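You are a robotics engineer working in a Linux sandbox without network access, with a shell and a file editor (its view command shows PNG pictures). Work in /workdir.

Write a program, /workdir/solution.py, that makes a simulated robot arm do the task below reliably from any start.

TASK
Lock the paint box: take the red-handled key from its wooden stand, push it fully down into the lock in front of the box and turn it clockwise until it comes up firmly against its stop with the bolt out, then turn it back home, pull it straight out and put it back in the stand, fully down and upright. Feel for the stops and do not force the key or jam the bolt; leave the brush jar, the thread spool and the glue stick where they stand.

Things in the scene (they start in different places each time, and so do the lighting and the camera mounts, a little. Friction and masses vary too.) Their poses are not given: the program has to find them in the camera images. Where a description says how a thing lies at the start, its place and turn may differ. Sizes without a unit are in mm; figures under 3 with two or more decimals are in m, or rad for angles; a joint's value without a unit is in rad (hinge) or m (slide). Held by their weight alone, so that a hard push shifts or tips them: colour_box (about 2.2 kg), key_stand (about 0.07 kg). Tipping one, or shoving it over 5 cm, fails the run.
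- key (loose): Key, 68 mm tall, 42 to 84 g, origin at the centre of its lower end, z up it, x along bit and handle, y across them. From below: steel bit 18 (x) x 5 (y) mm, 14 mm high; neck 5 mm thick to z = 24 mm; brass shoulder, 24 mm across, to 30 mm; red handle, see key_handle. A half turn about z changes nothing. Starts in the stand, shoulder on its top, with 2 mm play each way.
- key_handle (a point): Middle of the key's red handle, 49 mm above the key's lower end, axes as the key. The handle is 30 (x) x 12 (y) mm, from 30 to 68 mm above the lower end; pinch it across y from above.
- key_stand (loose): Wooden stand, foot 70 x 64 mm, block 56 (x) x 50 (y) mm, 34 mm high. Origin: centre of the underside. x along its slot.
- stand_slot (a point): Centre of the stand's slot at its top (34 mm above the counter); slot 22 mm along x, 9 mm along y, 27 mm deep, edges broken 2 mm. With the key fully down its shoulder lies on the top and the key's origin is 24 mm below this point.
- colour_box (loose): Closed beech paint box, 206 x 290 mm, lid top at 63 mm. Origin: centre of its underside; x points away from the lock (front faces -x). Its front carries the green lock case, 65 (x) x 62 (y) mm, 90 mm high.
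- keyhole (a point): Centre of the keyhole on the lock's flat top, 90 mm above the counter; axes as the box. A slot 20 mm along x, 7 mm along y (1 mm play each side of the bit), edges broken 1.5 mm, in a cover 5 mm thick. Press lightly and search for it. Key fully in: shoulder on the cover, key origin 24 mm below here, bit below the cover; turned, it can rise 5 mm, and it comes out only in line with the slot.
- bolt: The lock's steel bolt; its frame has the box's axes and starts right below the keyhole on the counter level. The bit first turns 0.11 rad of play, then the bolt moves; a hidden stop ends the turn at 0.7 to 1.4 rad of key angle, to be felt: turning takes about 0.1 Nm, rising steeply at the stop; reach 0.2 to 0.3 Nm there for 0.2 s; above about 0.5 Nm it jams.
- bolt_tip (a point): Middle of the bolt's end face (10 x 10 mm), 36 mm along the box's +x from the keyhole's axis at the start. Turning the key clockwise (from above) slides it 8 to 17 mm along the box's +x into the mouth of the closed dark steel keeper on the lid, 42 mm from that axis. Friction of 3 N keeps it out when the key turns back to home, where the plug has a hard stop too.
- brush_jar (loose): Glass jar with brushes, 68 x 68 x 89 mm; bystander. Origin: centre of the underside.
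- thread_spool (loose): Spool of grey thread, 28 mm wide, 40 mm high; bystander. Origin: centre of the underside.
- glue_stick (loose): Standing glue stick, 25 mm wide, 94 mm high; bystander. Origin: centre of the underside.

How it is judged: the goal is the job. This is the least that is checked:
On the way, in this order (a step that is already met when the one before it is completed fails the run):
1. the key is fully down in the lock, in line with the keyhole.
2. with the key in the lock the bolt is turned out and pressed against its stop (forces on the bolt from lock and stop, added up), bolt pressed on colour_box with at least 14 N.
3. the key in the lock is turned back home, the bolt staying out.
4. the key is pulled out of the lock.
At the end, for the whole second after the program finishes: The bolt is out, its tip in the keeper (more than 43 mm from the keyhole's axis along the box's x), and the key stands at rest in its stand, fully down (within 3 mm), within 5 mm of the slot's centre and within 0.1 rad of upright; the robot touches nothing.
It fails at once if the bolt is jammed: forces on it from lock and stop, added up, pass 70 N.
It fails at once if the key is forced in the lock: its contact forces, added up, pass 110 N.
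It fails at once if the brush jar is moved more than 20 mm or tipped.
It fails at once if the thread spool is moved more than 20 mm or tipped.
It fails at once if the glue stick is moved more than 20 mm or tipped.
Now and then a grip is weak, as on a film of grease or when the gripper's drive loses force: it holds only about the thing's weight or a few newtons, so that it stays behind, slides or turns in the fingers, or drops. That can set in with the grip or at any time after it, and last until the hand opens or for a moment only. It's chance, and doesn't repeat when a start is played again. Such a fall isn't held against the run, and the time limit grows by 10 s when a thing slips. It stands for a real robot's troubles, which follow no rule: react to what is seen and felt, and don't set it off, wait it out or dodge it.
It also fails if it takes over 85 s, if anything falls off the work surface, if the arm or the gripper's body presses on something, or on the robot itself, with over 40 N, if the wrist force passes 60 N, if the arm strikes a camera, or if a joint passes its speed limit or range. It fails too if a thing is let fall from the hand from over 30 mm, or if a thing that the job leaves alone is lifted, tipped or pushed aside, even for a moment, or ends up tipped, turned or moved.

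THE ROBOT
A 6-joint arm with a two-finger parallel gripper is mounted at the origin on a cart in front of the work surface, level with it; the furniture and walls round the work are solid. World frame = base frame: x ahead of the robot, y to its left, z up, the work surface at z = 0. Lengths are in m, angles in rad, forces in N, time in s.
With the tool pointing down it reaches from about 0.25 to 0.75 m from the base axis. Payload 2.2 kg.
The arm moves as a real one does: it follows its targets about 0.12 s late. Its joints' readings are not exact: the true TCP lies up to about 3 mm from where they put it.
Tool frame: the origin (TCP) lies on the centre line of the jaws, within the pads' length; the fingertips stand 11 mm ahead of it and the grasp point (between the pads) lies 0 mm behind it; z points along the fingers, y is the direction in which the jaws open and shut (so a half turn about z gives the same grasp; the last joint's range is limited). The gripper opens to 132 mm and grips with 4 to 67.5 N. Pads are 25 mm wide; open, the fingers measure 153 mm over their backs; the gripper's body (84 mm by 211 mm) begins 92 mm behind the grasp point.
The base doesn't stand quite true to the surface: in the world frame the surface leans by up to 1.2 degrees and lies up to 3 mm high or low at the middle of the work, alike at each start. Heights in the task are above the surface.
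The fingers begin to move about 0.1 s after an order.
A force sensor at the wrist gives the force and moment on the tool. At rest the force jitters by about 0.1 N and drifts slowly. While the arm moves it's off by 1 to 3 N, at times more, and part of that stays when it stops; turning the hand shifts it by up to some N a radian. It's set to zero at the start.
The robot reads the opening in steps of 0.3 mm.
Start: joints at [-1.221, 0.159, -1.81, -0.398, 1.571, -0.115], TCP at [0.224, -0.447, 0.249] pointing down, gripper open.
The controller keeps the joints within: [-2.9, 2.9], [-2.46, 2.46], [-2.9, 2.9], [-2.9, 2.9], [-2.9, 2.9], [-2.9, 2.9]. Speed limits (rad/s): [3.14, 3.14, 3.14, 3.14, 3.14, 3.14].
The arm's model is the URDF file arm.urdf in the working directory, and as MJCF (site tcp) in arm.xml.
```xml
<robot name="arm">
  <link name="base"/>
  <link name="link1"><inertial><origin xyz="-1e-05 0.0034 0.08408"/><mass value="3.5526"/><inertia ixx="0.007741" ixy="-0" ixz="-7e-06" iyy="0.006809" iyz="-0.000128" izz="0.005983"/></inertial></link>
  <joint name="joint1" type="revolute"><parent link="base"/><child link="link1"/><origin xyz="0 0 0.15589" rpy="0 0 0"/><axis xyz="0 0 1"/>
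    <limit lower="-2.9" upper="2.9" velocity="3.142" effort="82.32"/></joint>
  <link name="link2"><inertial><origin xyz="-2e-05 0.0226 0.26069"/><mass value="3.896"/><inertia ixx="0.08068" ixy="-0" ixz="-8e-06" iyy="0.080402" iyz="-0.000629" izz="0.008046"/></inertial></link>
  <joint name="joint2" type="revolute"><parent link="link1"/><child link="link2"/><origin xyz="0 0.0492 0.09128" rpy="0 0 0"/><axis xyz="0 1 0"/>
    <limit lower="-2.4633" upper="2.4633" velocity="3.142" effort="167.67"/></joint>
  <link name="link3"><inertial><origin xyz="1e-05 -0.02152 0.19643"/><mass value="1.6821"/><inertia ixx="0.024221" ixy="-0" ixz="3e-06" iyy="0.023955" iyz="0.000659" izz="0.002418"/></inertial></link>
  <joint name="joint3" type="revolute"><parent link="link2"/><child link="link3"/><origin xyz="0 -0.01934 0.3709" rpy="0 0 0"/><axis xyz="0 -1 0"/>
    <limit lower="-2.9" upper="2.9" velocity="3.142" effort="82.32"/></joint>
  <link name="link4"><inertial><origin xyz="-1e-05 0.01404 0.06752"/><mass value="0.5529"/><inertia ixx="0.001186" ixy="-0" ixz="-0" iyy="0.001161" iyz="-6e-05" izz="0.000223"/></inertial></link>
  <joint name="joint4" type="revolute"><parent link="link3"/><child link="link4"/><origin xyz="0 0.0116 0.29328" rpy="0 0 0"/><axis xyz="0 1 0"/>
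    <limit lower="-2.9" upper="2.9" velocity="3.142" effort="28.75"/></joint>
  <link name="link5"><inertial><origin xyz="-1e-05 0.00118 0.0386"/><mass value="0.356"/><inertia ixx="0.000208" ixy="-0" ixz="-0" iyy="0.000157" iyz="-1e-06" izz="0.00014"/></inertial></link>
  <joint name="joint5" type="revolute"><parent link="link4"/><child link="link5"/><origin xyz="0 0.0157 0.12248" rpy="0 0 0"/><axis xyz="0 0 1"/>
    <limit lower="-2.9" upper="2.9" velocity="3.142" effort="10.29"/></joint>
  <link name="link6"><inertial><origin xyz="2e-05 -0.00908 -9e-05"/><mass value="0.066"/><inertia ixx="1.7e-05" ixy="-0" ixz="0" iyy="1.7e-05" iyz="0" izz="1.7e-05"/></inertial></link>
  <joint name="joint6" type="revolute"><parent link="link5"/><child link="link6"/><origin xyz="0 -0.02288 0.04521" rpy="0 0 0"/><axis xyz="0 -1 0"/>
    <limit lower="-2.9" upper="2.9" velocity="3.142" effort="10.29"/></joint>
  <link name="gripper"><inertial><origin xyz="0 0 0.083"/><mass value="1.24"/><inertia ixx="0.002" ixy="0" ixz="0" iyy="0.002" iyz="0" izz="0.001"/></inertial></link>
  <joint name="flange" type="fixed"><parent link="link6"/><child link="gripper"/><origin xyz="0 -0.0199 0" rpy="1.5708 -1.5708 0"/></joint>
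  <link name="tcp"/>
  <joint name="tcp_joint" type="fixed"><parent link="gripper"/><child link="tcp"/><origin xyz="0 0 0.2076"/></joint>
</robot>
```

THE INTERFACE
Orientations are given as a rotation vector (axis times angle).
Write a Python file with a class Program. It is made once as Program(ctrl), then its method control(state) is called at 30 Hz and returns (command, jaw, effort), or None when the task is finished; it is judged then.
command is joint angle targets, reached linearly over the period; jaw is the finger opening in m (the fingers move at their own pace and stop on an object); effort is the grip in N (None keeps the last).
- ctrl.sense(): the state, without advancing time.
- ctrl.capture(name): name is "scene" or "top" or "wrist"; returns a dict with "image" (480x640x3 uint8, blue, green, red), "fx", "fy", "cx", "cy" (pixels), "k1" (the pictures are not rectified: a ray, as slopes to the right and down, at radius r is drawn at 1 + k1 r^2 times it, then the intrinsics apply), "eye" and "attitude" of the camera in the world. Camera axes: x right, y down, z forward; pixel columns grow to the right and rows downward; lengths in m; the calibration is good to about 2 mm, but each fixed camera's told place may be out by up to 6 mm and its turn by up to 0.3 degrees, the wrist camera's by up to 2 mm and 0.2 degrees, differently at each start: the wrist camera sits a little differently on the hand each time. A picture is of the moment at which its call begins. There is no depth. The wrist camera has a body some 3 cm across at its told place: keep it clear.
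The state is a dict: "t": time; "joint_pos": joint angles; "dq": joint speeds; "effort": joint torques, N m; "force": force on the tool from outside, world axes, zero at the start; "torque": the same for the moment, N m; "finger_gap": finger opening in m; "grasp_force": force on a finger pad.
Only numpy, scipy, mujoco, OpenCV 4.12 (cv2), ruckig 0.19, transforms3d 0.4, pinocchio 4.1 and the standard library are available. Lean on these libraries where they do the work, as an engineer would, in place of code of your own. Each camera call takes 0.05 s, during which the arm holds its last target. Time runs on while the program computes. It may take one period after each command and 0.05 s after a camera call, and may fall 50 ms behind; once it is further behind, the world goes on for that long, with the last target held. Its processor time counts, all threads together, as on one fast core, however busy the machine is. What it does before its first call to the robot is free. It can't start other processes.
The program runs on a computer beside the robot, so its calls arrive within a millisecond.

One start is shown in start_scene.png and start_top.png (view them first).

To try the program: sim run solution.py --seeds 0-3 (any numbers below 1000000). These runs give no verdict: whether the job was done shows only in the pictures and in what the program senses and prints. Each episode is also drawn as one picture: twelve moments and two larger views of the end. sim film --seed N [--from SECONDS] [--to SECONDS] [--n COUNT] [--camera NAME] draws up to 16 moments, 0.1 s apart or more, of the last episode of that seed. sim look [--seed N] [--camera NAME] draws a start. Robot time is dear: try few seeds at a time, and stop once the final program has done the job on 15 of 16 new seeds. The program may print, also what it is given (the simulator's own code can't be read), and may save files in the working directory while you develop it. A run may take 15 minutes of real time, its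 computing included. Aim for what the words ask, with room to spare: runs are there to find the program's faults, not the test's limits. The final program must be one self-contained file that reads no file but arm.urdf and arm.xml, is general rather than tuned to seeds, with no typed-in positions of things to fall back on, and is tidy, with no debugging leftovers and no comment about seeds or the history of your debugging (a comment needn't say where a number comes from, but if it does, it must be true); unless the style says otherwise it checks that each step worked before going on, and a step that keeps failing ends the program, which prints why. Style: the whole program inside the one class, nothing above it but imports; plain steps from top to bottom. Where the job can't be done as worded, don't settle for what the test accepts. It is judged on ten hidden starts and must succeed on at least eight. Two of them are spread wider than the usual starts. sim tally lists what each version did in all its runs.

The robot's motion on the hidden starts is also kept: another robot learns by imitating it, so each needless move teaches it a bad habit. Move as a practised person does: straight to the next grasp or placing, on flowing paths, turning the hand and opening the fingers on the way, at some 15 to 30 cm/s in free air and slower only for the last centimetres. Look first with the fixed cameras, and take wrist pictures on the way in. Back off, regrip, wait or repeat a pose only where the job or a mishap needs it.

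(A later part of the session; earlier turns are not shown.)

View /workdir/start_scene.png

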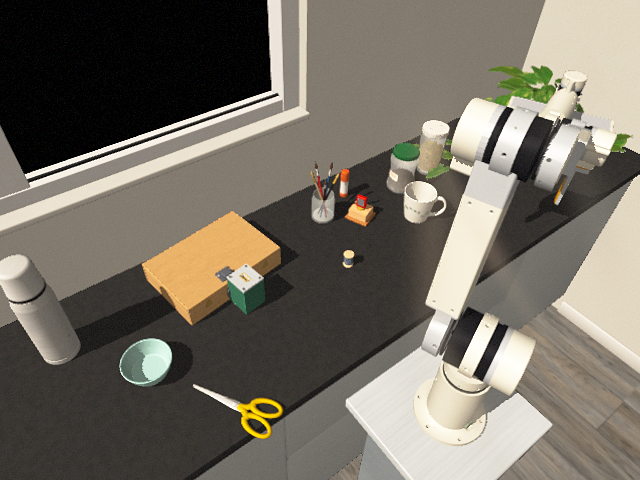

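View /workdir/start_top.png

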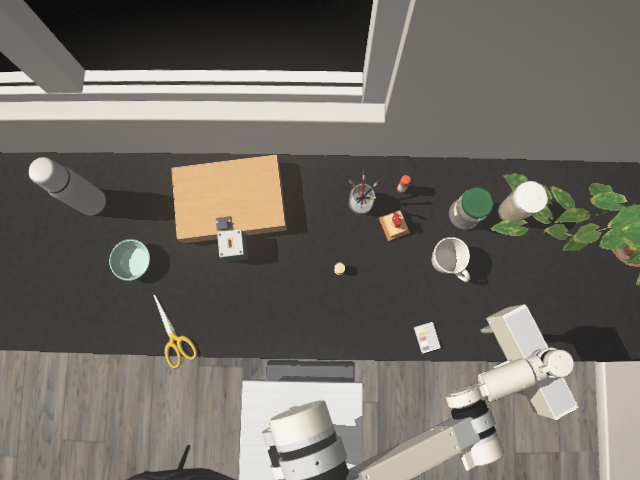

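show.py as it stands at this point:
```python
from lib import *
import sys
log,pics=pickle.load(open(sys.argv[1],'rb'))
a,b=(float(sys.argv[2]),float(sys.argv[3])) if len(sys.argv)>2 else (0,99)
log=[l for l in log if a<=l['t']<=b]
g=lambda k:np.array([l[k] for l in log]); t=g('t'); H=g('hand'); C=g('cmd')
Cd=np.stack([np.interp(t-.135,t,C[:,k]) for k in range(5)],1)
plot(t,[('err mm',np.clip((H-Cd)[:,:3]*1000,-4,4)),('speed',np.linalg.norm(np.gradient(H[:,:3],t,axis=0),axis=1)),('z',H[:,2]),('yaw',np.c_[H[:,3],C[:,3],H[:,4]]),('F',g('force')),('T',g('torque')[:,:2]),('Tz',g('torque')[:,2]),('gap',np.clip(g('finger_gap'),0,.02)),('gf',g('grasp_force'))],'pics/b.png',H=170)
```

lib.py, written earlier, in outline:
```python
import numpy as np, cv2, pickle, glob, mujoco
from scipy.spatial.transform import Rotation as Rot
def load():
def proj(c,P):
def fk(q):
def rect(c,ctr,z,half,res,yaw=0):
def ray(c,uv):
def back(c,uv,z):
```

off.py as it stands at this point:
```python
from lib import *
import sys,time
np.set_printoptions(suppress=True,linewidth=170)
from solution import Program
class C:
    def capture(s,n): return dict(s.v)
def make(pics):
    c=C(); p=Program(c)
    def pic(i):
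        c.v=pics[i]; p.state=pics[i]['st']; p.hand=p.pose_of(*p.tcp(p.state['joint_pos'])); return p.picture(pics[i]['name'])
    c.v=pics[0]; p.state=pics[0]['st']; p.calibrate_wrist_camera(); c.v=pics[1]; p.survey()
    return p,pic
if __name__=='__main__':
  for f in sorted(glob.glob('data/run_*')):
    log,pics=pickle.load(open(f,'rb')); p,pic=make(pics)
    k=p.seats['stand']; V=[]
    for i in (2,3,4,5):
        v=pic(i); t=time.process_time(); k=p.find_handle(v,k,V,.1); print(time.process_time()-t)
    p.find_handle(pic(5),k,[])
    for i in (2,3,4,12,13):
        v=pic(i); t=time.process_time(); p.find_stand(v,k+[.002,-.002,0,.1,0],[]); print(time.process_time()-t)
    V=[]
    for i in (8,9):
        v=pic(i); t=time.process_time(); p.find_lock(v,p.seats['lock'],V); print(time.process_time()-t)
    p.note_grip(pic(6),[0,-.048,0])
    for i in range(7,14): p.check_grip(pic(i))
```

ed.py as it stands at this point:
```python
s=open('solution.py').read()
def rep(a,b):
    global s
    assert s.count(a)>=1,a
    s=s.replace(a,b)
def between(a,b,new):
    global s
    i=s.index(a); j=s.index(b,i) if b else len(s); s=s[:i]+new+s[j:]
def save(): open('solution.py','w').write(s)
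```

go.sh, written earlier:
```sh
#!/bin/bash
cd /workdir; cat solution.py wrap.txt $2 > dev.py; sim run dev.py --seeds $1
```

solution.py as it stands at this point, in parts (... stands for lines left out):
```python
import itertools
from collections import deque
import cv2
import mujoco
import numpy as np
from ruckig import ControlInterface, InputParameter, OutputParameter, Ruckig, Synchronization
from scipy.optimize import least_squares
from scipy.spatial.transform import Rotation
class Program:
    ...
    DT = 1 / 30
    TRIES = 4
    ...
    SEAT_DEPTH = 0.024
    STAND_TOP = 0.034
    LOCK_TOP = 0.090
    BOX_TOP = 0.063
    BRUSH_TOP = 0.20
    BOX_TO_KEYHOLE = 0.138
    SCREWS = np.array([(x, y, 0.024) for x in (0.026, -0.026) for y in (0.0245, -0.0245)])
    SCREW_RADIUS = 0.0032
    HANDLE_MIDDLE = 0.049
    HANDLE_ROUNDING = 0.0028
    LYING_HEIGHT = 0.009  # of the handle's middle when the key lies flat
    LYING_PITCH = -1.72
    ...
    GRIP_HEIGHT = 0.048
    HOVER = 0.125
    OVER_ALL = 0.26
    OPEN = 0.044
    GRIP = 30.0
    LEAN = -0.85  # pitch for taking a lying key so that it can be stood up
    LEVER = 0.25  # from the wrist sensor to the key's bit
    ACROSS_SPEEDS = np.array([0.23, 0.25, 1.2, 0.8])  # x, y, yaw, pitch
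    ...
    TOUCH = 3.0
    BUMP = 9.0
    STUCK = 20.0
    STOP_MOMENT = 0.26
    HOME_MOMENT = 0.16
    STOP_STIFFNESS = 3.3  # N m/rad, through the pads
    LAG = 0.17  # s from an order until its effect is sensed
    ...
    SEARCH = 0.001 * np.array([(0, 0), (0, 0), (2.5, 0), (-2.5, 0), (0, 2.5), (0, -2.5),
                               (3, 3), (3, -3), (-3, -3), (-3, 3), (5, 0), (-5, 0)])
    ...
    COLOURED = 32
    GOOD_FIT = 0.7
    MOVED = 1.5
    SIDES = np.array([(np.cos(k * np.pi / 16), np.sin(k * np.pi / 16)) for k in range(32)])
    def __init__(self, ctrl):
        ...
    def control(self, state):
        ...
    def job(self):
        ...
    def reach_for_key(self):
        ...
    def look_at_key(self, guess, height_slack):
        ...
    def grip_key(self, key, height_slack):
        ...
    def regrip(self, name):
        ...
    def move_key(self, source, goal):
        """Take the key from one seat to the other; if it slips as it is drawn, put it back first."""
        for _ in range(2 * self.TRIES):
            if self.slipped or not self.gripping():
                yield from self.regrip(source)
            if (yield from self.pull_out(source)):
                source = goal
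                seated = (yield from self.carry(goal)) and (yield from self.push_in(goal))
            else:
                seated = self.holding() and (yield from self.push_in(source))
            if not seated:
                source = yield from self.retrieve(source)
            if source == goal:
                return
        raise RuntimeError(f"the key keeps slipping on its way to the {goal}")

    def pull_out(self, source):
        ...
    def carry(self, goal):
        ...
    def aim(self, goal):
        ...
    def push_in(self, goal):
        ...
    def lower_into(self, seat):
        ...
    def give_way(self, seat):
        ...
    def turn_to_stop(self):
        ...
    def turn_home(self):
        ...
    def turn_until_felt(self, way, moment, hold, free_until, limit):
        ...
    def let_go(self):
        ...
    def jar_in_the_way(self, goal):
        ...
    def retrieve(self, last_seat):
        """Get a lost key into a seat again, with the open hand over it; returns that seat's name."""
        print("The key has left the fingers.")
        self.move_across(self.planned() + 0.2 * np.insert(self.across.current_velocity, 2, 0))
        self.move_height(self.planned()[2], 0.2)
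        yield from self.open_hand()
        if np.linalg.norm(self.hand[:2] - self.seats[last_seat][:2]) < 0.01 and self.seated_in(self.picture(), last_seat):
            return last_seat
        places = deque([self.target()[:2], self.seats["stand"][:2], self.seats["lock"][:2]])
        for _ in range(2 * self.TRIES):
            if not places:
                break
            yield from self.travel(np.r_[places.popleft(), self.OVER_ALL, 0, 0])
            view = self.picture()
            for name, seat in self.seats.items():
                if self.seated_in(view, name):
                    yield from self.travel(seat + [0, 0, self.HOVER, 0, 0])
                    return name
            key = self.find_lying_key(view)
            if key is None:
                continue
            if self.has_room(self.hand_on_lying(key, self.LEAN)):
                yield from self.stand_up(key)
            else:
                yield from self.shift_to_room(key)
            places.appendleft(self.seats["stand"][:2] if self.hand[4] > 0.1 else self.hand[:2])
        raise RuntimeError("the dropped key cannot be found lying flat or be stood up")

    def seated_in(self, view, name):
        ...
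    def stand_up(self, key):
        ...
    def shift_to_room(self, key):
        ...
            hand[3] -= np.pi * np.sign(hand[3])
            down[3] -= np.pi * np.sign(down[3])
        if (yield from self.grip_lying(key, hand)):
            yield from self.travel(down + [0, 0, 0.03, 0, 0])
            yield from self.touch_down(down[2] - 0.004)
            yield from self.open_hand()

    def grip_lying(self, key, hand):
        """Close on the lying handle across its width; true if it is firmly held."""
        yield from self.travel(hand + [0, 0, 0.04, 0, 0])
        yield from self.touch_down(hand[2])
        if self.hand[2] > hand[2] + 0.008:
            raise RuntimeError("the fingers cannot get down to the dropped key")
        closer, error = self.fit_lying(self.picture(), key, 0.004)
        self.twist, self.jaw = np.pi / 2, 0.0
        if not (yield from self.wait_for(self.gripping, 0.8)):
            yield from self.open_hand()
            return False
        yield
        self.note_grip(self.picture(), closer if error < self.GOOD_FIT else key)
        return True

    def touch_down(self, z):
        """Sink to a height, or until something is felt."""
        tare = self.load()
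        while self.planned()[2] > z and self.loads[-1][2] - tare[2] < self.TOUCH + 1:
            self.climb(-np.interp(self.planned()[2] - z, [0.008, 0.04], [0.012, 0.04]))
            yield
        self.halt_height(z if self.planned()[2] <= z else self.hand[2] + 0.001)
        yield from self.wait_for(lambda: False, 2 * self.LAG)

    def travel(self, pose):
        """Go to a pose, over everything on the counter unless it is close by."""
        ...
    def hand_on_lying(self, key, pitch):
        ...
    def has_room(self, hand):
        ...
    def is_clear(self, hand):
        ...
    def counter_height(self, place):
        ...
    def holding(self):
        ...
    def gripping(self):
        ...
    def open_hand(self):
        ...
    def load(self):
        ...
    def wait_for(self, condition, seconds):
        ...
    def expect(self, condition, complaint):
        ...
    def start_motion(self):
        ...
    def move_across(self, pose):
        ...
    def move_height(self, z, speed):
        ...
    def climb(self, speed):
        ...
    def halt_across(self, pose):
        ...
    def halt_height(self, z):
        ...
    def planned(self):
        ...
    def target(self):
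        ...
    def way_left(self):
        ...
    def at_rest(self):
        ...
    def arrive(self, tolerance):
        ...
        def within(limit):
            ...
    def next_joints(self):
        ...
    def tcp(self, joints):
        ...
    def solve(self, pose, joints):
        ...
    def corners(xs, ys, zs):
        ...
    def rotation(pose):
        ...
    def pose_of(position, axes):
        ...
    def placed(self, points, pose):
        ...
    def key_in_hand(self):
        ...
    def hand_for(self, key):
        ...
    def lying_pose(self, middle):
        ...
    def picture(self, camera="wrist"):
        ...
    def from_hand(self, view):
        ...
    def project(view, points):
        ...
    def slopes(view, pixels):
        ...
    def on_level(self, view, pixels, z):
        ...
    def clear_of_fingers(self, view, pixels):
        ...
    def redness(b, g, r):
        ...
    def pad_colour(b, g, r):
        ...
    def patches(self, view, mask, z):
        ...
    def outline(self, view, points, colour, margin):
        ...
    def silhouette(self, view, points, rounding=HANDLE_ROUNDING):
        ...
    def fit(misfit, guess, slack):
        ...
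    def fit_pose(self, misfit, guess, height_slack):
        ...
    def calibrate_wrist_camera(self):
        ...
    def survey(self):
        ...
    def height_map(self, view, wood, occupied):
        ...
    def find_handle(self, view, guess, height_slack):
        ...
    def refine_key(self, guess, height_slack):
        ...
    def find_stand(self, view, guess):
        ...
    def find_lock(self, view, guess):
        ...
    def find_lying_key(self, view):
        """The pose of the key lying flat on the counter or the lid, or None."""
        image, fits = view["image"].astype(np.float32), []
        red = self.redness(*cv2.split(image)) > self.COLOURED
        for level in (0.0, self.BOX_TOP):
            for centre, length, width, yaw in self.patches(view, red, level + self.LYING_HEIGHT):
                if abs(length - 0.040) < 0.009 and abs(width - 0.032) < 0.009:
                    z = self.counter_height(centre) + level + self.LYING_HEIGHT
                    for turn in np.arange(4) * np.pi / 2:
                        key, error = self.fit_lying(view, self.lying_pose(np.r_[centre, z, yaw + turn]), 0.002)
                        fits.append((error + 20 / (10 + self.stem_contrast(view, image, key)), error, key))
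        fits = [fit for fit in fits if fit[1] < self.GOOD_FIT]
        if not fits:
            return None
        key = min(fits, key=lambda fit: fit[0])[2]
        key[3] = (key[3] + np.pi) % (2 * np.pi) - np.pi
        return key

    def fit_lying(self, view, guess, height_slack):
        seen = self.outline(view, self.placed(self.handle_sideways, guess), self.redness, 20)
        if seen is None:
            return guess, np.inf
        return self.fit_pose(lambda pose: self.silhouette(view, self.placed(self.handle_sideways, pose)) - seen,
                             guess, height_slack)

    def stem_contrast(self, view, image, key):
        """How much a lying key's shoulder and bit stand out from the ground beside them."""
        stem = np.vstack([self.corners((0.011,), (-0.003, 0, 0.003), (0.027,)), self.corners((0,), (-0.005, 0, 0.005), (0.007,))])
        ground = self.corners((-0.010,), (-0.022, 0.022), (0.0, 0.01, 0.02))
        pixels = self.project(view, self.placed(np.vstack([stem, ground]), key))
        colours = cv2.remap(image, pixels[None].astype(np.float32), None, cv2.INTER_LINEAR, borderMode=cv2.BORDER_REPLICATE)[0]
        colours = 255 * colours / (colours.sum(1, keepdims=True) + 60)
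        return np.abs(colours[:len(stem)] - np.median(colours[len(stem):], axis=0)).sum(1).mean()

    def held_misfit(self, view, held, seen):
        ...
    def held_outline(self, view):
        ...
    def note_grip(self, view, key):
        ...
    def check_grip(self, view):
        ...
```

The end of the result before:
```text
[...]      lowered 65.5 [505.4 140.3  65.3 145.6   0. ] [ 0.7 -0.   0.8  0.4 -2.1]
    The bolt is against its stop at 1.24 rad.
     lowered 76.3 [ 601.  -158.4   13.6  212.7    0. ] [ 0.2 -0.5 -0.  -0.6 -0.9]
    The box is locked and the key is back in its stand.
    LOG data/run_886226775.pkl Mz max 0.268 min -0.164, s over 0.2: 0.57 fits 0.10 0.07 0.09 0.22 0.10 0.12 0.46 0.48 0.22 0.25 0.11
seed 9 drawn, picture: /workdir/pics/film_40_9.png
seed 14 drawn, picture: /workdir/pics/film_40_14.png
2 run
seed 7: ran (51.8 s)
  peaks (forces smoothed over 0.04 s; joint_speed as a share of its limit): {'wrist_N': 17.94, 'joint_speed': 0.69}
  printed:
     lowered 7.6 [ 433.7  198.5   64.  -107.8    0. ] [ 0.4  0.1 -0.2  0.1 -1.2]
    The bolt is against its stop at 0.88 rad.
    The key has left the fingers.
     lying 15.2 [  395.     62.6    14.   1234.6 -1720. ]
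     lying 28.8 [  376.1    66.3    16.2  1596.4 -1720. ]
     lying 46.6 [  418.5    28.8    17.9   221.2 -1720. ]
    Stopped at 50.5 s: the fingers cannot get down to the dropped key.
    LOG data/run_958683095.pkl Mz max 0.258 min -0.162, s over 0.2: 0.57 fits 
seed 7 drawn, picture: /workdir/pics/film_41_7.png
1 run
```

```bash
cd /workdir; python show.py data/run_886226775.pkl 20 40; mv pics/b.png pics/c.png; python show.py data/run_958683095.pkl 27 51; python - <<'E'
from lib import *
log,pics=pickle.load(open('data/run_958683095.pkl','rb'))
P=[p for p in pics if p['st']['t']>28]; print([round(p['st']['t'],1) for p in P])
log,pics=pickle.load(open('data/run_888120580.pkl','rb'))
for l in log:
    if 2.5<l['t']<4.4: print(round(l['t'],2),l['finger_gap'],round(l['grasp_force'],1),l['force'].round(1),(l['hand'][2]*1e3).round(1),l['jaw'])
cv2.imwrite('pics/a.png',np.hstack([P[i]['image'] for i in (1,2,-1)]))
E
```

View /workdir/pics/a.png

View /workdir/pics/b.png

View /workdir/pics/c.png

```text
[28.8, 35.5, 35.8, 46.6]
2.53 0.044118 0.0 [-0.7  1.2 -0.4] 58.7 0.0
2.57 0.044118 0.0 [-0.7  1.  -0.4] 58.6 0.0
2.65 0.042828 0.0 [-0.5  1.2 -0.2] 58.5 0.0
2.68 0.037925999999999994 0.0 [-0.7  1.1  0. ] 58.4 0.0
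2.72 0.030701999999999997 0.0 [-0.7  1.2 -0.1] 58.4 0.0
2.75 0.022188 0.0 [-0.7  1.   0. ] 58.3 0.0
2.78 0.013415999999999999 0.0 [-0.6  1.1 -0.1] 58.2 0.0
2.82 0.011868 30.0 [-1.   1.8  1.9] 58.2 0.0
2.85 0.011868 30.0 [-0.9  1.8  1.7] 58.2 0.0
2.93 0.011868 30.0 [-0.9  2.2  2.7] 58.2 0.0
2.97 0.011868 22.5 [-0.2  1.2  1.3] 58.2 0.0
3.0 0.011868 7.1 [-0.3  1.2  0.3] 58.1 0.0
3.08 0.011868 2.8 [-1.   0.7 -0.6] 58.2 0.0
3.12 0.011868 2.7 [-0.4  1.1  0.3] 58.3 0.0
3.15 0.011868 2.7 [-0.7  1.1 -0.6] 58.3 0.0
3.18 0.011868 2.7 [-0.6  1.2 -0.1] 58.3 0.0
3.22 0.011868 2.7 [-0.5  0.9 -0.2] 58.1 0.0
3.25 0.011868 2.7 [-0.5  1.6 -0.2] 57.9 0.0
3.28 0.011868 2.7 [-0.6  1.5 -0.2] 57.7 0.0
3.32 0.011868 2.7 [-0.7  1.2 -0.1] 57.5 0.0
3.35 0.011868 2.7 [-0.8  1.   0.1] 57.4 0.0
3.38 0.011868 2.7 [-0.8  1.  -0.2] 57.2 0.0
3.42 0.011868 2.7 [-0.8  1.2 -0.2] 56.9 0.0
3.45 0.011868 2.7 [-0.9  1.1 -0.4] 56.7 0.0
3.48 0.011868 2.7 [-1.1  0.9 -0.6] 56.4 0.0
3.52 0.011868 2.7 [-0.9  0.9 -0.1] 56.2 0.0
3.55 0.011868 2.7 [-0.3  0.4 -0.3] 55.9 0.0
3.58 0.011868 2.7 [-0.   0.9 -0.2] 55.5 0.0
3.62 0.011868 2.7 [-0.4  0.7  0.2] 55.2 0.044
3.7 0.011868 2.7 [-0.5  0.4 -0.8] 55.3 0.044
3.73 0.011868 2.7 [-0.7  0.3 -1.1] 55.7 0.044
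3.77 0.011868 2.7 [-0.4  0.5 -0.6] 56.0 0.044
3.8 0.015222 0.0 [-0.4  0.7 -0.4] 56.3 0.044
3.83 0.021671999999999997 0.0 [-0.4  0.7 -0.5] 56.4 0.044
3.87 0.029411999999999997 0.0 [-0.5  0.6 -0.6] 56.3 0.044
3.9 0.036635999999999995 0.0 [-0.3  0.7 -0.6] 56.3 0.044
3.93 0.040248 0.0 [-0.3  0.8 -0.7] 56.3 0.044
4.02 0.043343999999999994 0.0 [-0.3  0.9 -0.6] 56.3 0.044
4.05 0.043601999999999995 0.0 [-0.4  0.9 -0.6] 56.3 0.044
4.08 0.043859999999999996 0.0 [-0.1  1.1 -0.7] 56.3 0.044
4.12 0.043859999999999996 0.0 [-0.4  1.  -0.9] 56.3 0.044
4.15 0.043859999999999996 0.0 [-0.1  1.  -0.8] 56.5 0.044
4.18 0.043859999999999996 0.0 [-0.6  1.2 -0.8] 56.7 0.044
4.22 0.044118 0.0 [-0.6  1.  -0.3] 57.2 0.0
4.25 0.044118 0.0 [-0.5  0.8 -0.2] 57.8 0.0
4.33 0.042828 0.0 [-0.9  1.3 -0.1] 58.7 0.0
4.37 0.037925999999999994 0.0 [-0.6  1.4 -0.1] 59.0 0.0
```

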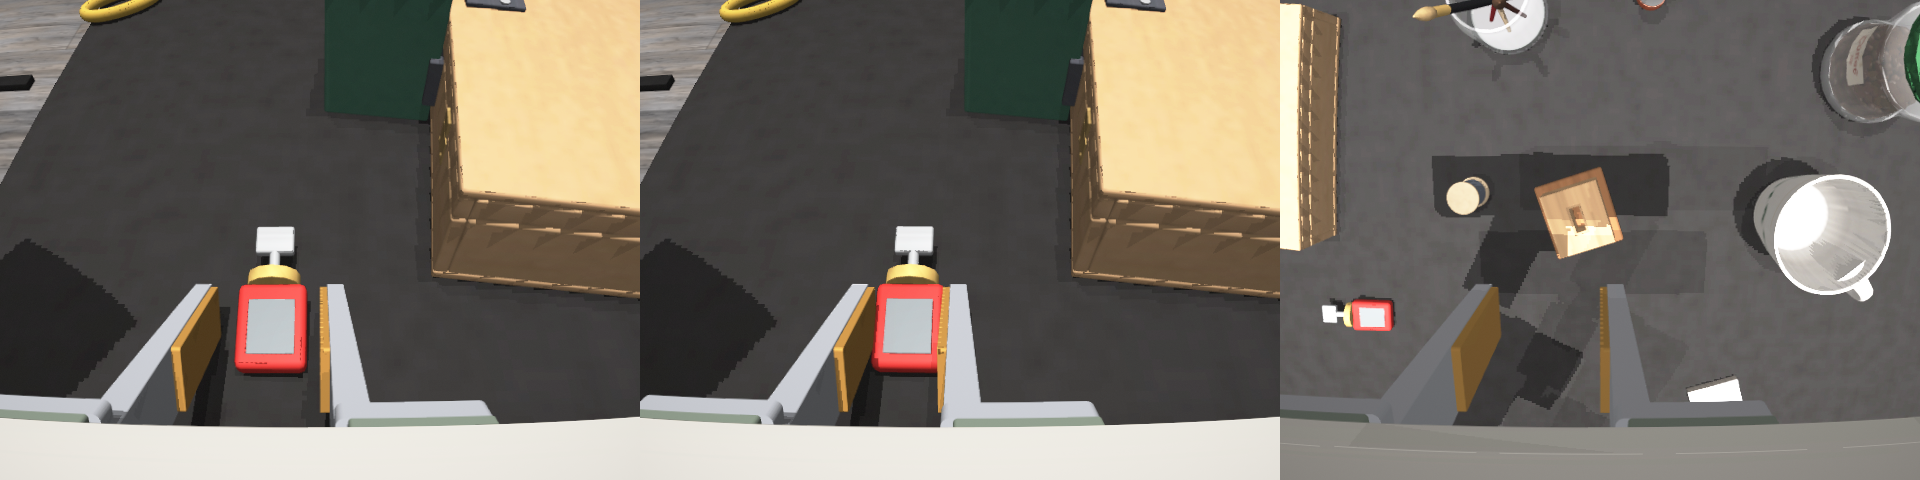

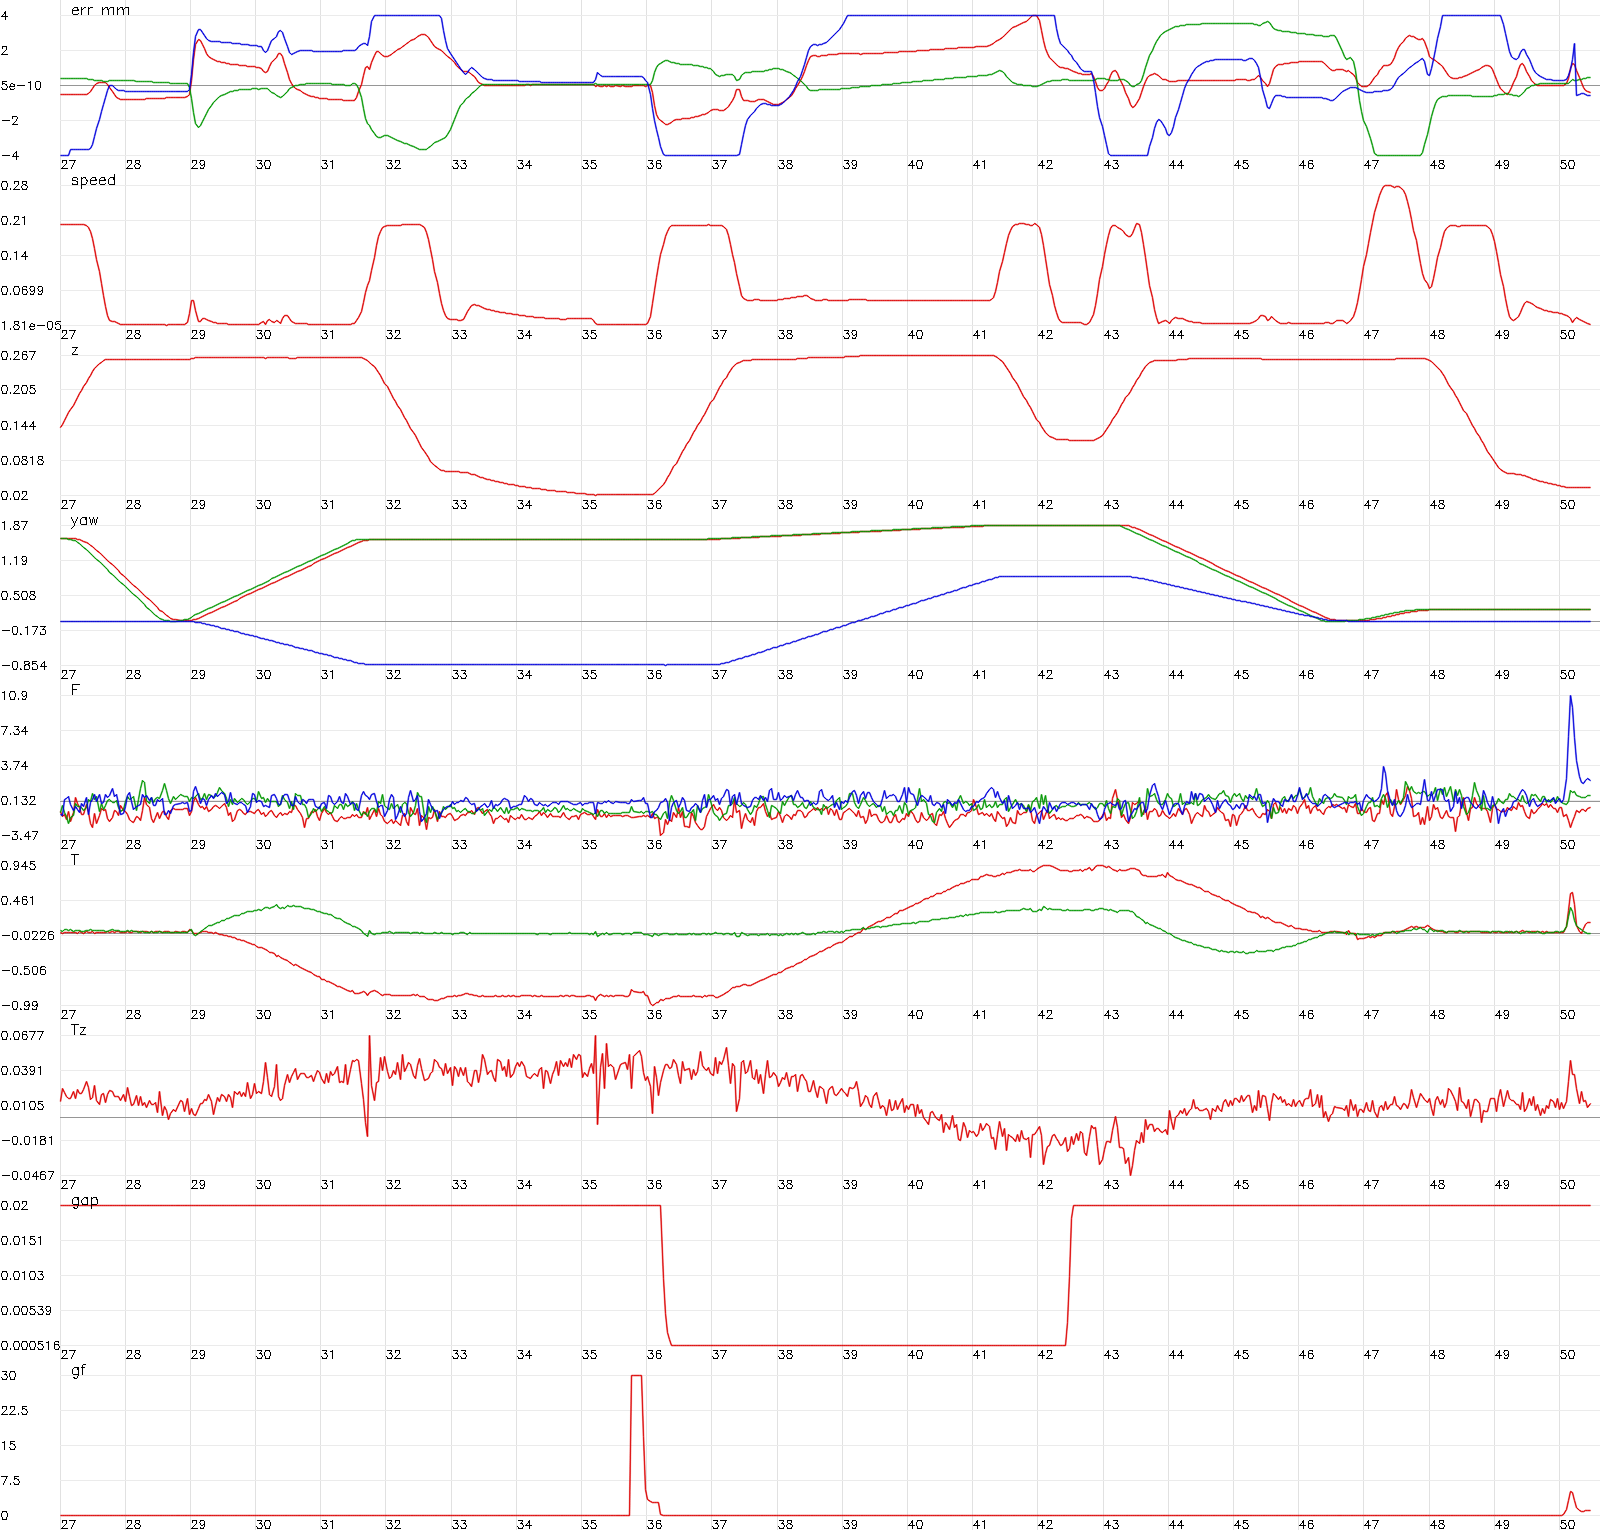

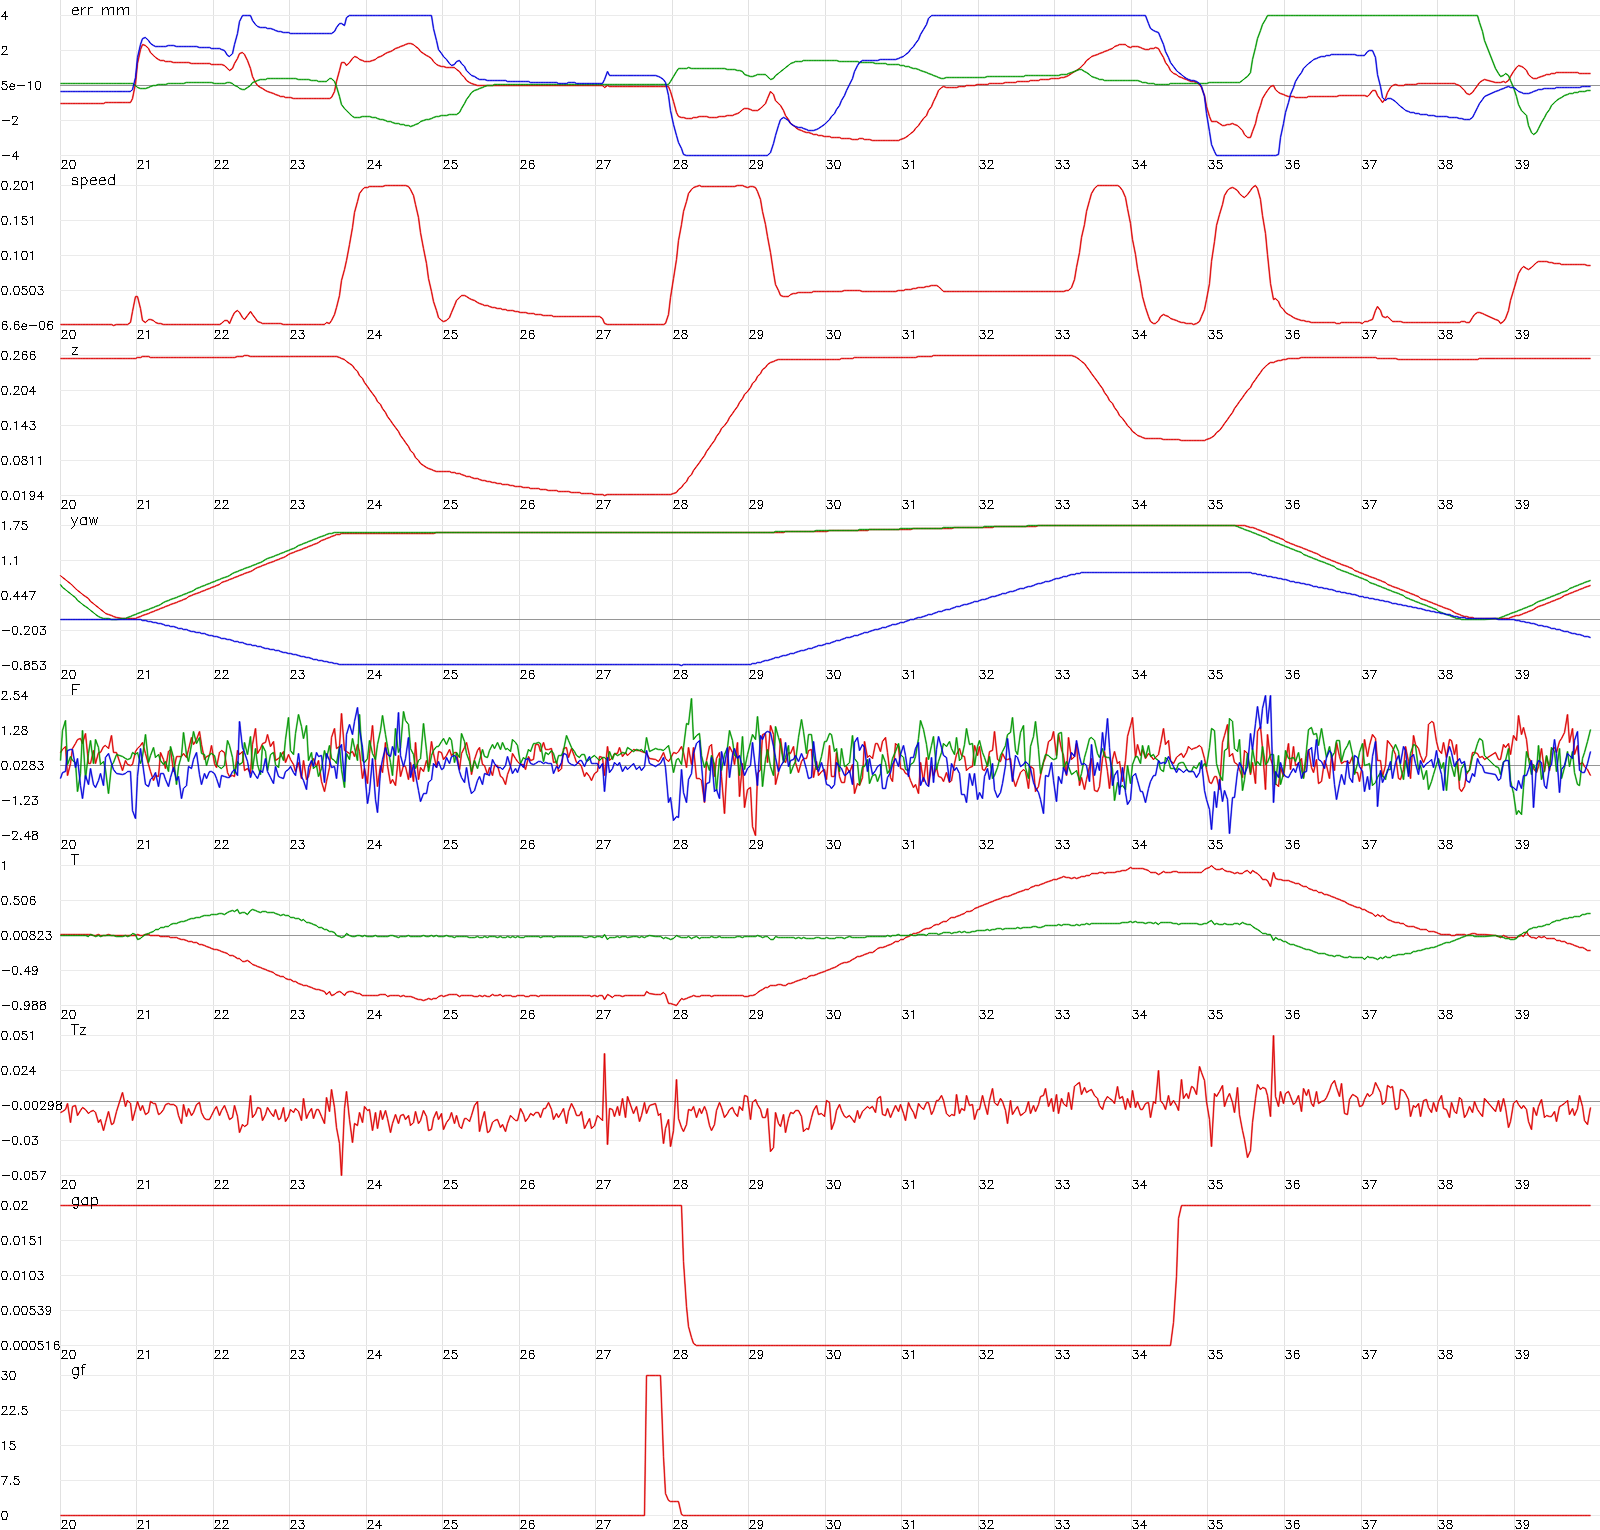

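```bash
cd /workdir; python - <<'E'
from off import *
log,pics=pickle.load(open('data/run_958683095.pkl','rb')); p,pic=make(pics); v=pic(len(pics)-1)
f=p.fit_lying
def g(v,k,s):
    r=f(v,k,s); print((k*1e3).round(),(r[0]*1e3).round(),round(r[1],2),round(p.stem_contrast(v,v['image'].astype(np.float32),r[0]),1)); return r
p.fit_lying=g; print(p.find_lying_key(v))
E
```

```text
[  369.    68.    16.  1600. -1720.] [  374.    67.    18.  1513. -1720.] 0.32 25.8
[  322.    18.    16.  3171. -1720.] [  322.    18.    16.  3160. -1720.] 2.36 1.5
[  372.   -29.    16.  4742. -1720.] [  374.   -30.    18.  4755. -1720.] 0.65 36.5
[  419.    21.    16.  6312. -1720.] [  419.    29.    18.  6504. -1720.] 0.42 66.3
[  396.    36.    79.  1600. -1720.] [  398.    35.    77.  1516. -1720.] 3.41 29.5
[  349.   -14.    79.  3171. -1720.] [  347.   -13.    77.  3158. -1720.] 3.35 1.6
[  399.   -61.    79.  4742. -1720.] [  399.   -60.    77.  4789. -1720.] 2.02 39.8
[  446.   -11.    79.  6312. -1720.] [  443.   -23.    77.  6037. -1720.] 1.6 56.9
[ 0.41868019  0.02862872  0.0182775   0.22081681 -1.72      ]
```

```bash
cd /workdir; python - <<'E'
from ed import *
rep('''                seated = self.holding() and (yield from self.push_in(source))
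''','''                stayed = self.key_in_hand()[2] < self.seats[source][2] + 0.003
                seated = self.holding() and (stayed or (yield from self.push_in(source)))
''')
rep('''        places = deque([self.target()[:2], self.seats["stand"][:2], self.seats["lock"][:2]])''','''        places = deque([self.target(), self.seats["stand"], self.seats["lock"]])''')
rep("yield from self.travel(np.r_[places.popleft(), self.OVER_ALL, 0, 0])","x, y, _, yaw, _ = places.popleft()\n            yield from self.travel(np.array([x, y, self.OVER_ALL, yaw, 0]))")
rep('''self.seats["stand"][:2] if self.hand[4] > 0.1 else self.hand[:2])''','''self.seats["stand"] if self.hand[4] > 0.3 else self.hand)''')
between("    def grip_lying","    def touch_down",'''    def grip_lying(self, key, hand):
        """Close on the lying handle across its width and lift it; true if it comes along."""
        yield from self.travel(hand + [0, 0, 0.03, 0, 0])
        for _ in range(self.TRIES):
            yield from self.touch_down(hand[2])
            if self.hand[2] > hand[2] + 0.008:
                raise RuntimeError("the fingers cannot get down to the dropped key")
            closer, error = self.fit_lying(self.picture(), key, 0.004)
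            self.twist, self.jaw = np.pi / 2, 0.0
            if (yield from self.wait_for(self.gripping, 0.8)):
                yield
                self.note_grip(self.picture(), closer if error < self.GOOD_FIT else key)
                self.move_height(hand[2] + 0.02, 0.06)
                yield from self.wait_for(lambda: not self.gripping() or self.hand[2] > hand[2] + 0.015, 2.0)
                if self.gripping():
                    return True
                self.halt_height(self.hand[2])
            yield from self.open_hand()
        return False

''')
rep("[0.008, 0.04], [0.012, 0.04]","[0.005, 0.02], [0.012, 0.05]")
rep('''        return self.fit_pose(lambda pose: self.silhouette(view, self.placed(self.handle_sideways, pose)) - seen,
                             guess, height_slack)
''','''
        def misfit(pose):
            return self.silhouette(view, self.placed(self.handle_sideways, pose)) - seen

        key, _ = self.fit_pose(misfit, guess, height_slack)
        return key, np.abs(misfit(key)).mean()
''')
rep("        return np.abs(colours[:len(stem)] - np.median(colours[len(stem):], axis=0)).sum(1).mean()",
"        contrast = np.abs(colours - np.median(colours[len(stem):], axis=0)).sum(1) * self.clear_of_fingers(view, pixels)\n        return contrast[:len(stem)].mean()")
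rep("fit[1] < self.GOOD_FIT]","fit[1] < 1.5 * self.GOOD_FIT]")
save()
E
python - <<'E'
from off import *
for f in ['data/run_958683095.pkl','data/run_886226775.pkl','data/run_888120580.pkl','data/run_737234730.pkl']+[l.split()[1] for l in open('o.txt') if 'LOG' in l]:
  log,pics=pickle.load(open(f,'rb')); p,pic=make(pics); f0=p.fit_lying
  for i,c in enumerate(pics):
    if c['name']!='wrist' or c['st']['t']<4 or c['st']['finger_gap']<.04: continue
    v=pic(i)
    if p.hand[2]<.15: continue
    R=[]
    def g(v,k,s):
        r=f0(v,k,s); R.append((round(float(r[1]),2),round(float(p.stem_contrast(v,v['image'].astype(np.float32),r[0]))))); return r
    p.fit_lying=g; k=p.find_lying_key(v); print(round(c['st']['t']),k if k is None else (k*1e3).round(),sorted(R)[:4])
E
```

```text
15 [  368.   -31.    14. -1810. -1720.] [(0.79, 15), (0.94, 0), (1.63, 51), (1.94, 40)]
29 [  376.    66.    16.  1596. -1720.] [(0.08, 70), (0.25, 14), (2.18, 19), (2.23, 2)]
47 [  374.    67.    18.  1513. -1720.] [(0.31, 26), (1.29, 36), (2.15, 40), (2.18, 66)]
6 [  511.   -15.    17.  -517. -1720.] [(0.21, 39), (0.4, 2), (2.02, 13), (2.06, 2)]
21 [  466.    57.    15.  1603. -1720.] [(0.12, 42), (0.23, 3), (2.25, 10), (2.29, 8)]
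39 None [(1.78, 19), (2.5, 0), (2.76, 0), (3.24, 4)]
58 None [(4.25, 24), (4.44, 9), (4.92, 5), (5.03, 15)]
7 [  476.   -48.    14.  -907. -1720.] [(0.17, 51), (0.35, 2), (2.21, 2), (2.22, 2)]
23 [  444.    38.    14.  1606. -1720.] [(0.15, 48), (0.28, 7), (2.27, 2), (2.3, 2)]
43 None []
15 [  397.   -62.    16. -2855. -1720.] [(0.1, 68), (0.23, 31), (2.72, 5), (2.81, 10)]
25 [  442.    -1.    17.  1587. -1720.] [(0.1, 60), (0.33, 15), (2.52, 14), (2.53, 6)]
45 None []
7 [  458.    -8.    15.  -928. -1720.] [(0.11, 57), (0.44, 15), (2.35, 27), (2.41, 10)]
8 [  458.    -8.    18.  -925. -1720.] [(0.1, 64), (0.98, 1), (2.53, 3), (2.55, 16)]
6 [  435.   -59.    18.  -501. -1720.] [(0.17, 67), (0.33, 3), (2.41, 18), (2.42, 1)]
7 [  435.   -59.    18.  -492. -1720.] [(0.21, 32), (0.98, 3), (2.29, 16), (2.7, 2)]
6 [  463.   -21.    14. -1130. -1720.] [(0.15, 51), (0.45, 2), (2.48, 3), (2.51, 2)]
7 [  464.   -21.    18. -1138. -1720.] [(0.13, 15), (0.86, 2), (2.49, 2), (2.61, 5)]
6 [  506.   -13.    17. -1603. -1720.] [(0.13, 44), (0.43, 11), (2.47, 20), (2.6, 4)]
7 [  506.   -13.    17. -1605. -1720.] [(0.2, 63), (0.82, 2), (2.57, 0), (2.57, 49)]
```

```bash
cd /workdir; python - <<'E'
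from ed import *
rep('''            if self.has_room(self.hand_on_lying(key, self.LEAN)):
                yield from self.stand_up(key)
''','''            over_key = np.r_[self.hand_on_lying(key, 0.0)[:3], yaw, 0]
            if np.linalg.norm(over_key[:2] - self.hand[:2]) > 0.02:  # off centre, a finger may hide its bit
                places.appendleft(over_key)
                continue
            if self.has_room(self.hand_on_lying(key, self.LEAN)):
                yield from self.stand_up(key)
''')
rep('''        for _ in range(2 * self.TRIES):
            if not places''','''        for _ in range(3 * self.TRIES):
            if not places''')
rep("fit[1] < 1.5 * self.GOOD_FIT]","fit[1] < 3 * self.GOOD_FIT]")
save()
E
mv data/run_* old/; ./go.sh 20-27 | grep -v drawn
```

```text
seed 20: ran (23.38 s)
  peaks (forces smoothed over 0.04 s; joint_speed as a share of its limit): {'wrist_N': 7.28, 'joint_speed': 0.3}
  printed:
    Taking the key again in the stand.
     lowered 9.0 [431.8 161.8  65.6  10.8   0. ] [ 0.7  0.1 -0.5 -0.  -2. ]
    The bolt is against its stop at 1.27 rad.
     lowered 20.9 [ 394.5 -300.4   13.4  487.2    0. ] [ 0.5 -0.4 -0.  -0.  -0.9]
    The box is locked and the key is back in its stand.
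    LOG data/run_1087327396.pkl Mz max 0.274 min -0.133, s over 0.2: 0.60 fits 0.28 0.14 0.13 0.10 0.12 0.12 0.12 0.00 0.28 0.18 0.21 0.26 0.07
seed 21: ran (20.85 s)
  peaks (forces smoothed over 0.04 s; joint_speed as a share of its limit): {'wrist_N': 6.05, 'joint_speed': 0.31}
  printed:
    Taking the key again in the stand.
     lowered 8.7 [ 484.   125.2   64.8 -163.5    0. ] [ 0.6 -0.   0.1  0.1 -1.7]
    The bolt is against its stop at 1.00 rad.
     lowered 18.4 [ 551.3 -173.    12.3 -382.3    0. ] [ 0.3 -0.5 -0.1 -0.6 -1.2]
    The box is locked and the key is back in its stand.
    LOG data/run_1081351110.pkl Mz max 0.264 min -0.166, s over 0.2: 0.57 fits 0.24 0.11 0.10 0.15 0.18 0.16 0.04 0.13 0.20 0.28 0.23 0.30 0.11
seed 22: ran (20.82 s)
  peaks (forces smoothed over 0.04 s; joint_speed as a share of its limit): {'wrist_N': 5.2, 'joint_speed': 0.3}
  printed:
     lowered 7.5 [402.2 158.3  63.9  64.    0. ] [ 0.6  0.2  0.1  0.  -1.9]
    The bolt is against its stop at 1.24 rad.
     lowered 18.4 [ 499.1 -149.8   11.6  343.     0. ] [ 0.6  0.1 -0.   0.5 -1.2]
    The box is locked and the key is back in its stand.
    LOG data/run_1085498224.pkl Mz max 0.269 min -0.155, s over 0.2: 0.57 fits 0.25 0.08 0.13 0.17 0.10 0.05 0.38 0.36 0.38 0.29 0.10
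seed 23: ran (22.4 s)
  peaks (forces smoothed over 0.04 s; joint_speed as a share of its limit): {'wrist_N': 5.77, 'joint_speed': 0.3}
  printed:
     lowered 7.9 [ 468.3  175.4   65.2 -152.2    0. ] [ 0.3  0.2 -3.1  0.2 -0.8]
     SLIP 7.9 [  0.6 -46.7   0.2] [  0.6 -44.    5.8]
    Taking the key again in the lock.
    The bolt is against its stop at 1.45 rad.
     lowered 20.0 [ 562.5 -103.1   12.  -279.5    0. ] [ 0.5 -0.2  0.4 -0.1 -1.6]
    The box is locked and the key is back in its stand.
    LOG data/run_1090749244.pkl Mz max 0.271 min -0.159, s over 0.2: 0.63 fits 0.30 0.18 0.10 0.19 0.11 0.16 0.09 0.24 0.24 0.20 0.22 0.33 0.27 0.13
seed 24: ran (20.85 s)
  peaks (forces smoothed over 0.04 s; joint_speed as a share of its limit): {'wrist_N': 5.14, 'joint_speed': 0.3}
  printed:
     lowered 8.5 [452.4 200.2  64.3   3.    0. ] [ 0.5  0.  -0.8 -0.  -1.4]
    The bolt is against its stop at 0.90 rad.
     lowered 18.4 [ 515.9 -262.8   12.3 -410.     0. ] [ 0.4 -0.2 -0.   0.2 -1.3]
    The box is locked and the key is back in its stand.
    LOG data/run_1135500451.pkl Mz max 0.294 min -0.132, s over 0.2: 0.63 fits 0.27 0.10 0.05 0.14 0.13 0.07 0.30 0.26 0.23 0.22 0.11
seed 25: ran (20.65 s)
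  peaks (forces smoothed over 0.04 s; joint_speed as a share of its limit): {'wrist_N': 5.63, 'joint_speed': 0.31}
  printed:
     lowered 7.7 [427.4 106.7  66.1 -46.    0. ] [ 0.7  0.  -1.4 -0.2 -2. ]
    The bolt is against its stop at 1.15 rad.
     lowered 18.2 [ 372.6 -204.9   11.5  290.7    0. ] [ 0.4 -0.4 -0.  -0.3 -1. ]
    The box is locked and the key is back in its stand.
    LOG data/run_1135192791.pkl Mz max 0.260 min -0.181, s over 0.2: 0.60 fits 0.29 0.15 0.11 0.19 0.09 0.27 0.32 0.32 0.16 0.21 0.07
seed 26: ran (21.32 s)
  peaks (forces smoothed over 0.04 s; joint_speed as a share of its limit): {'wrist_N': 6.15, 'joint_speed': 0.3}
  printed:
     lowered 7.1 [453.9  59.2  64.   89.7   0. ] [ 0.6 -0.4  1.1 -0.4 -1.7]
    The bolt is against its stop at 1.43 rad.
     lowered 18.9 [ 453.8 -229.4   12.  -333.2    0. ] [ 0.4 -0.2 -0.   0.2 -1.4]
    The box is locked and the key is back in its stand.
    LOG data/run_1148229062.pkl Mz max 0.261 min -0.160, s over 0.2: 0.57 fits 0.20 0.37 0.14 0.14 0.06 1.04 0.65 0.73 0.62 0.08
seed 27: ran (21.15 s)
  peaks (forces smoothed over 0.04 s; joint_speed as a share of its limit): {'wrist_N': 6.36, 'joint_speed': 0.23}
  printed:
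     lowered 5.9 [441.   44.5  66.1 -64.4   0. ] [ 0.4 -0.7 23.2 -0.9 -0.8]
     lowered 7.1 [441.   44.8  65.6 -70.1   0. ] [ 0.6  1.9 24.   3.2 -2.4]
     lowered 8.2 [443.5  44.6  65.5 -69.9   0. ] [ 1.7 -0.6 24.   0.6 -4.5]
     lowered 9.4 [438.5  45.   65.5 -70.5   0. ] [ 0.7 -0.3 23.9 -2.  -2.1]
     lowered 10.7 [441.1  47.3  65.4 -70.    0. ] [ 1.4 -0.  24.3  0.5 -3.8]
     lowered 11.9 [440.9  42.3  65.6 -70.2   0. ] [ 0.7 -0.1 24.3  0.5 -1.9]
     lowered 13.2 [444.2  47.6  65.4 -70.    0. ] [ 1.5 -0.  24.4 -0.8 -4.3]
     lowered 14.4 [443.8  41.6  65.6 -69.9   0. ] [ 0.7 -0.1 24.3  1.  -1.8]
     lowered 15.7 [437.8  42.   65.6 -69.6   0. ] [ 1.  -0.3 24.3 -1.9 -3.1]
     lowered 16.9 [438.2  48.1  65.5 -69.8   0. ] [ 1.1  0.2 24.2  0.4 -3.4]
     lowered 18.2 [446.   44.5  65.6 -70.8   0. ] [ 1.1 -0.1 24.3  0.7 -2.8]
     lowered 19.4 [436.1  45.1  65.7 -70.    0. ] [ 0.8 -0.5 24.  -1.4 -2.2]
    Stopped at 19.8 s: the key does not go into the lock.
    LOG data/run_1160886166.pkl Mz max 0.014 min -0.021, s over 0.2: 0.00 fits 0.19 0.17 0.12 0.15 0.11 0.21 0.12 0.11 0.08 0.11 0.09 0.12 0.11 0.14 0.13 0.13 0.11 0.12
8 run
```

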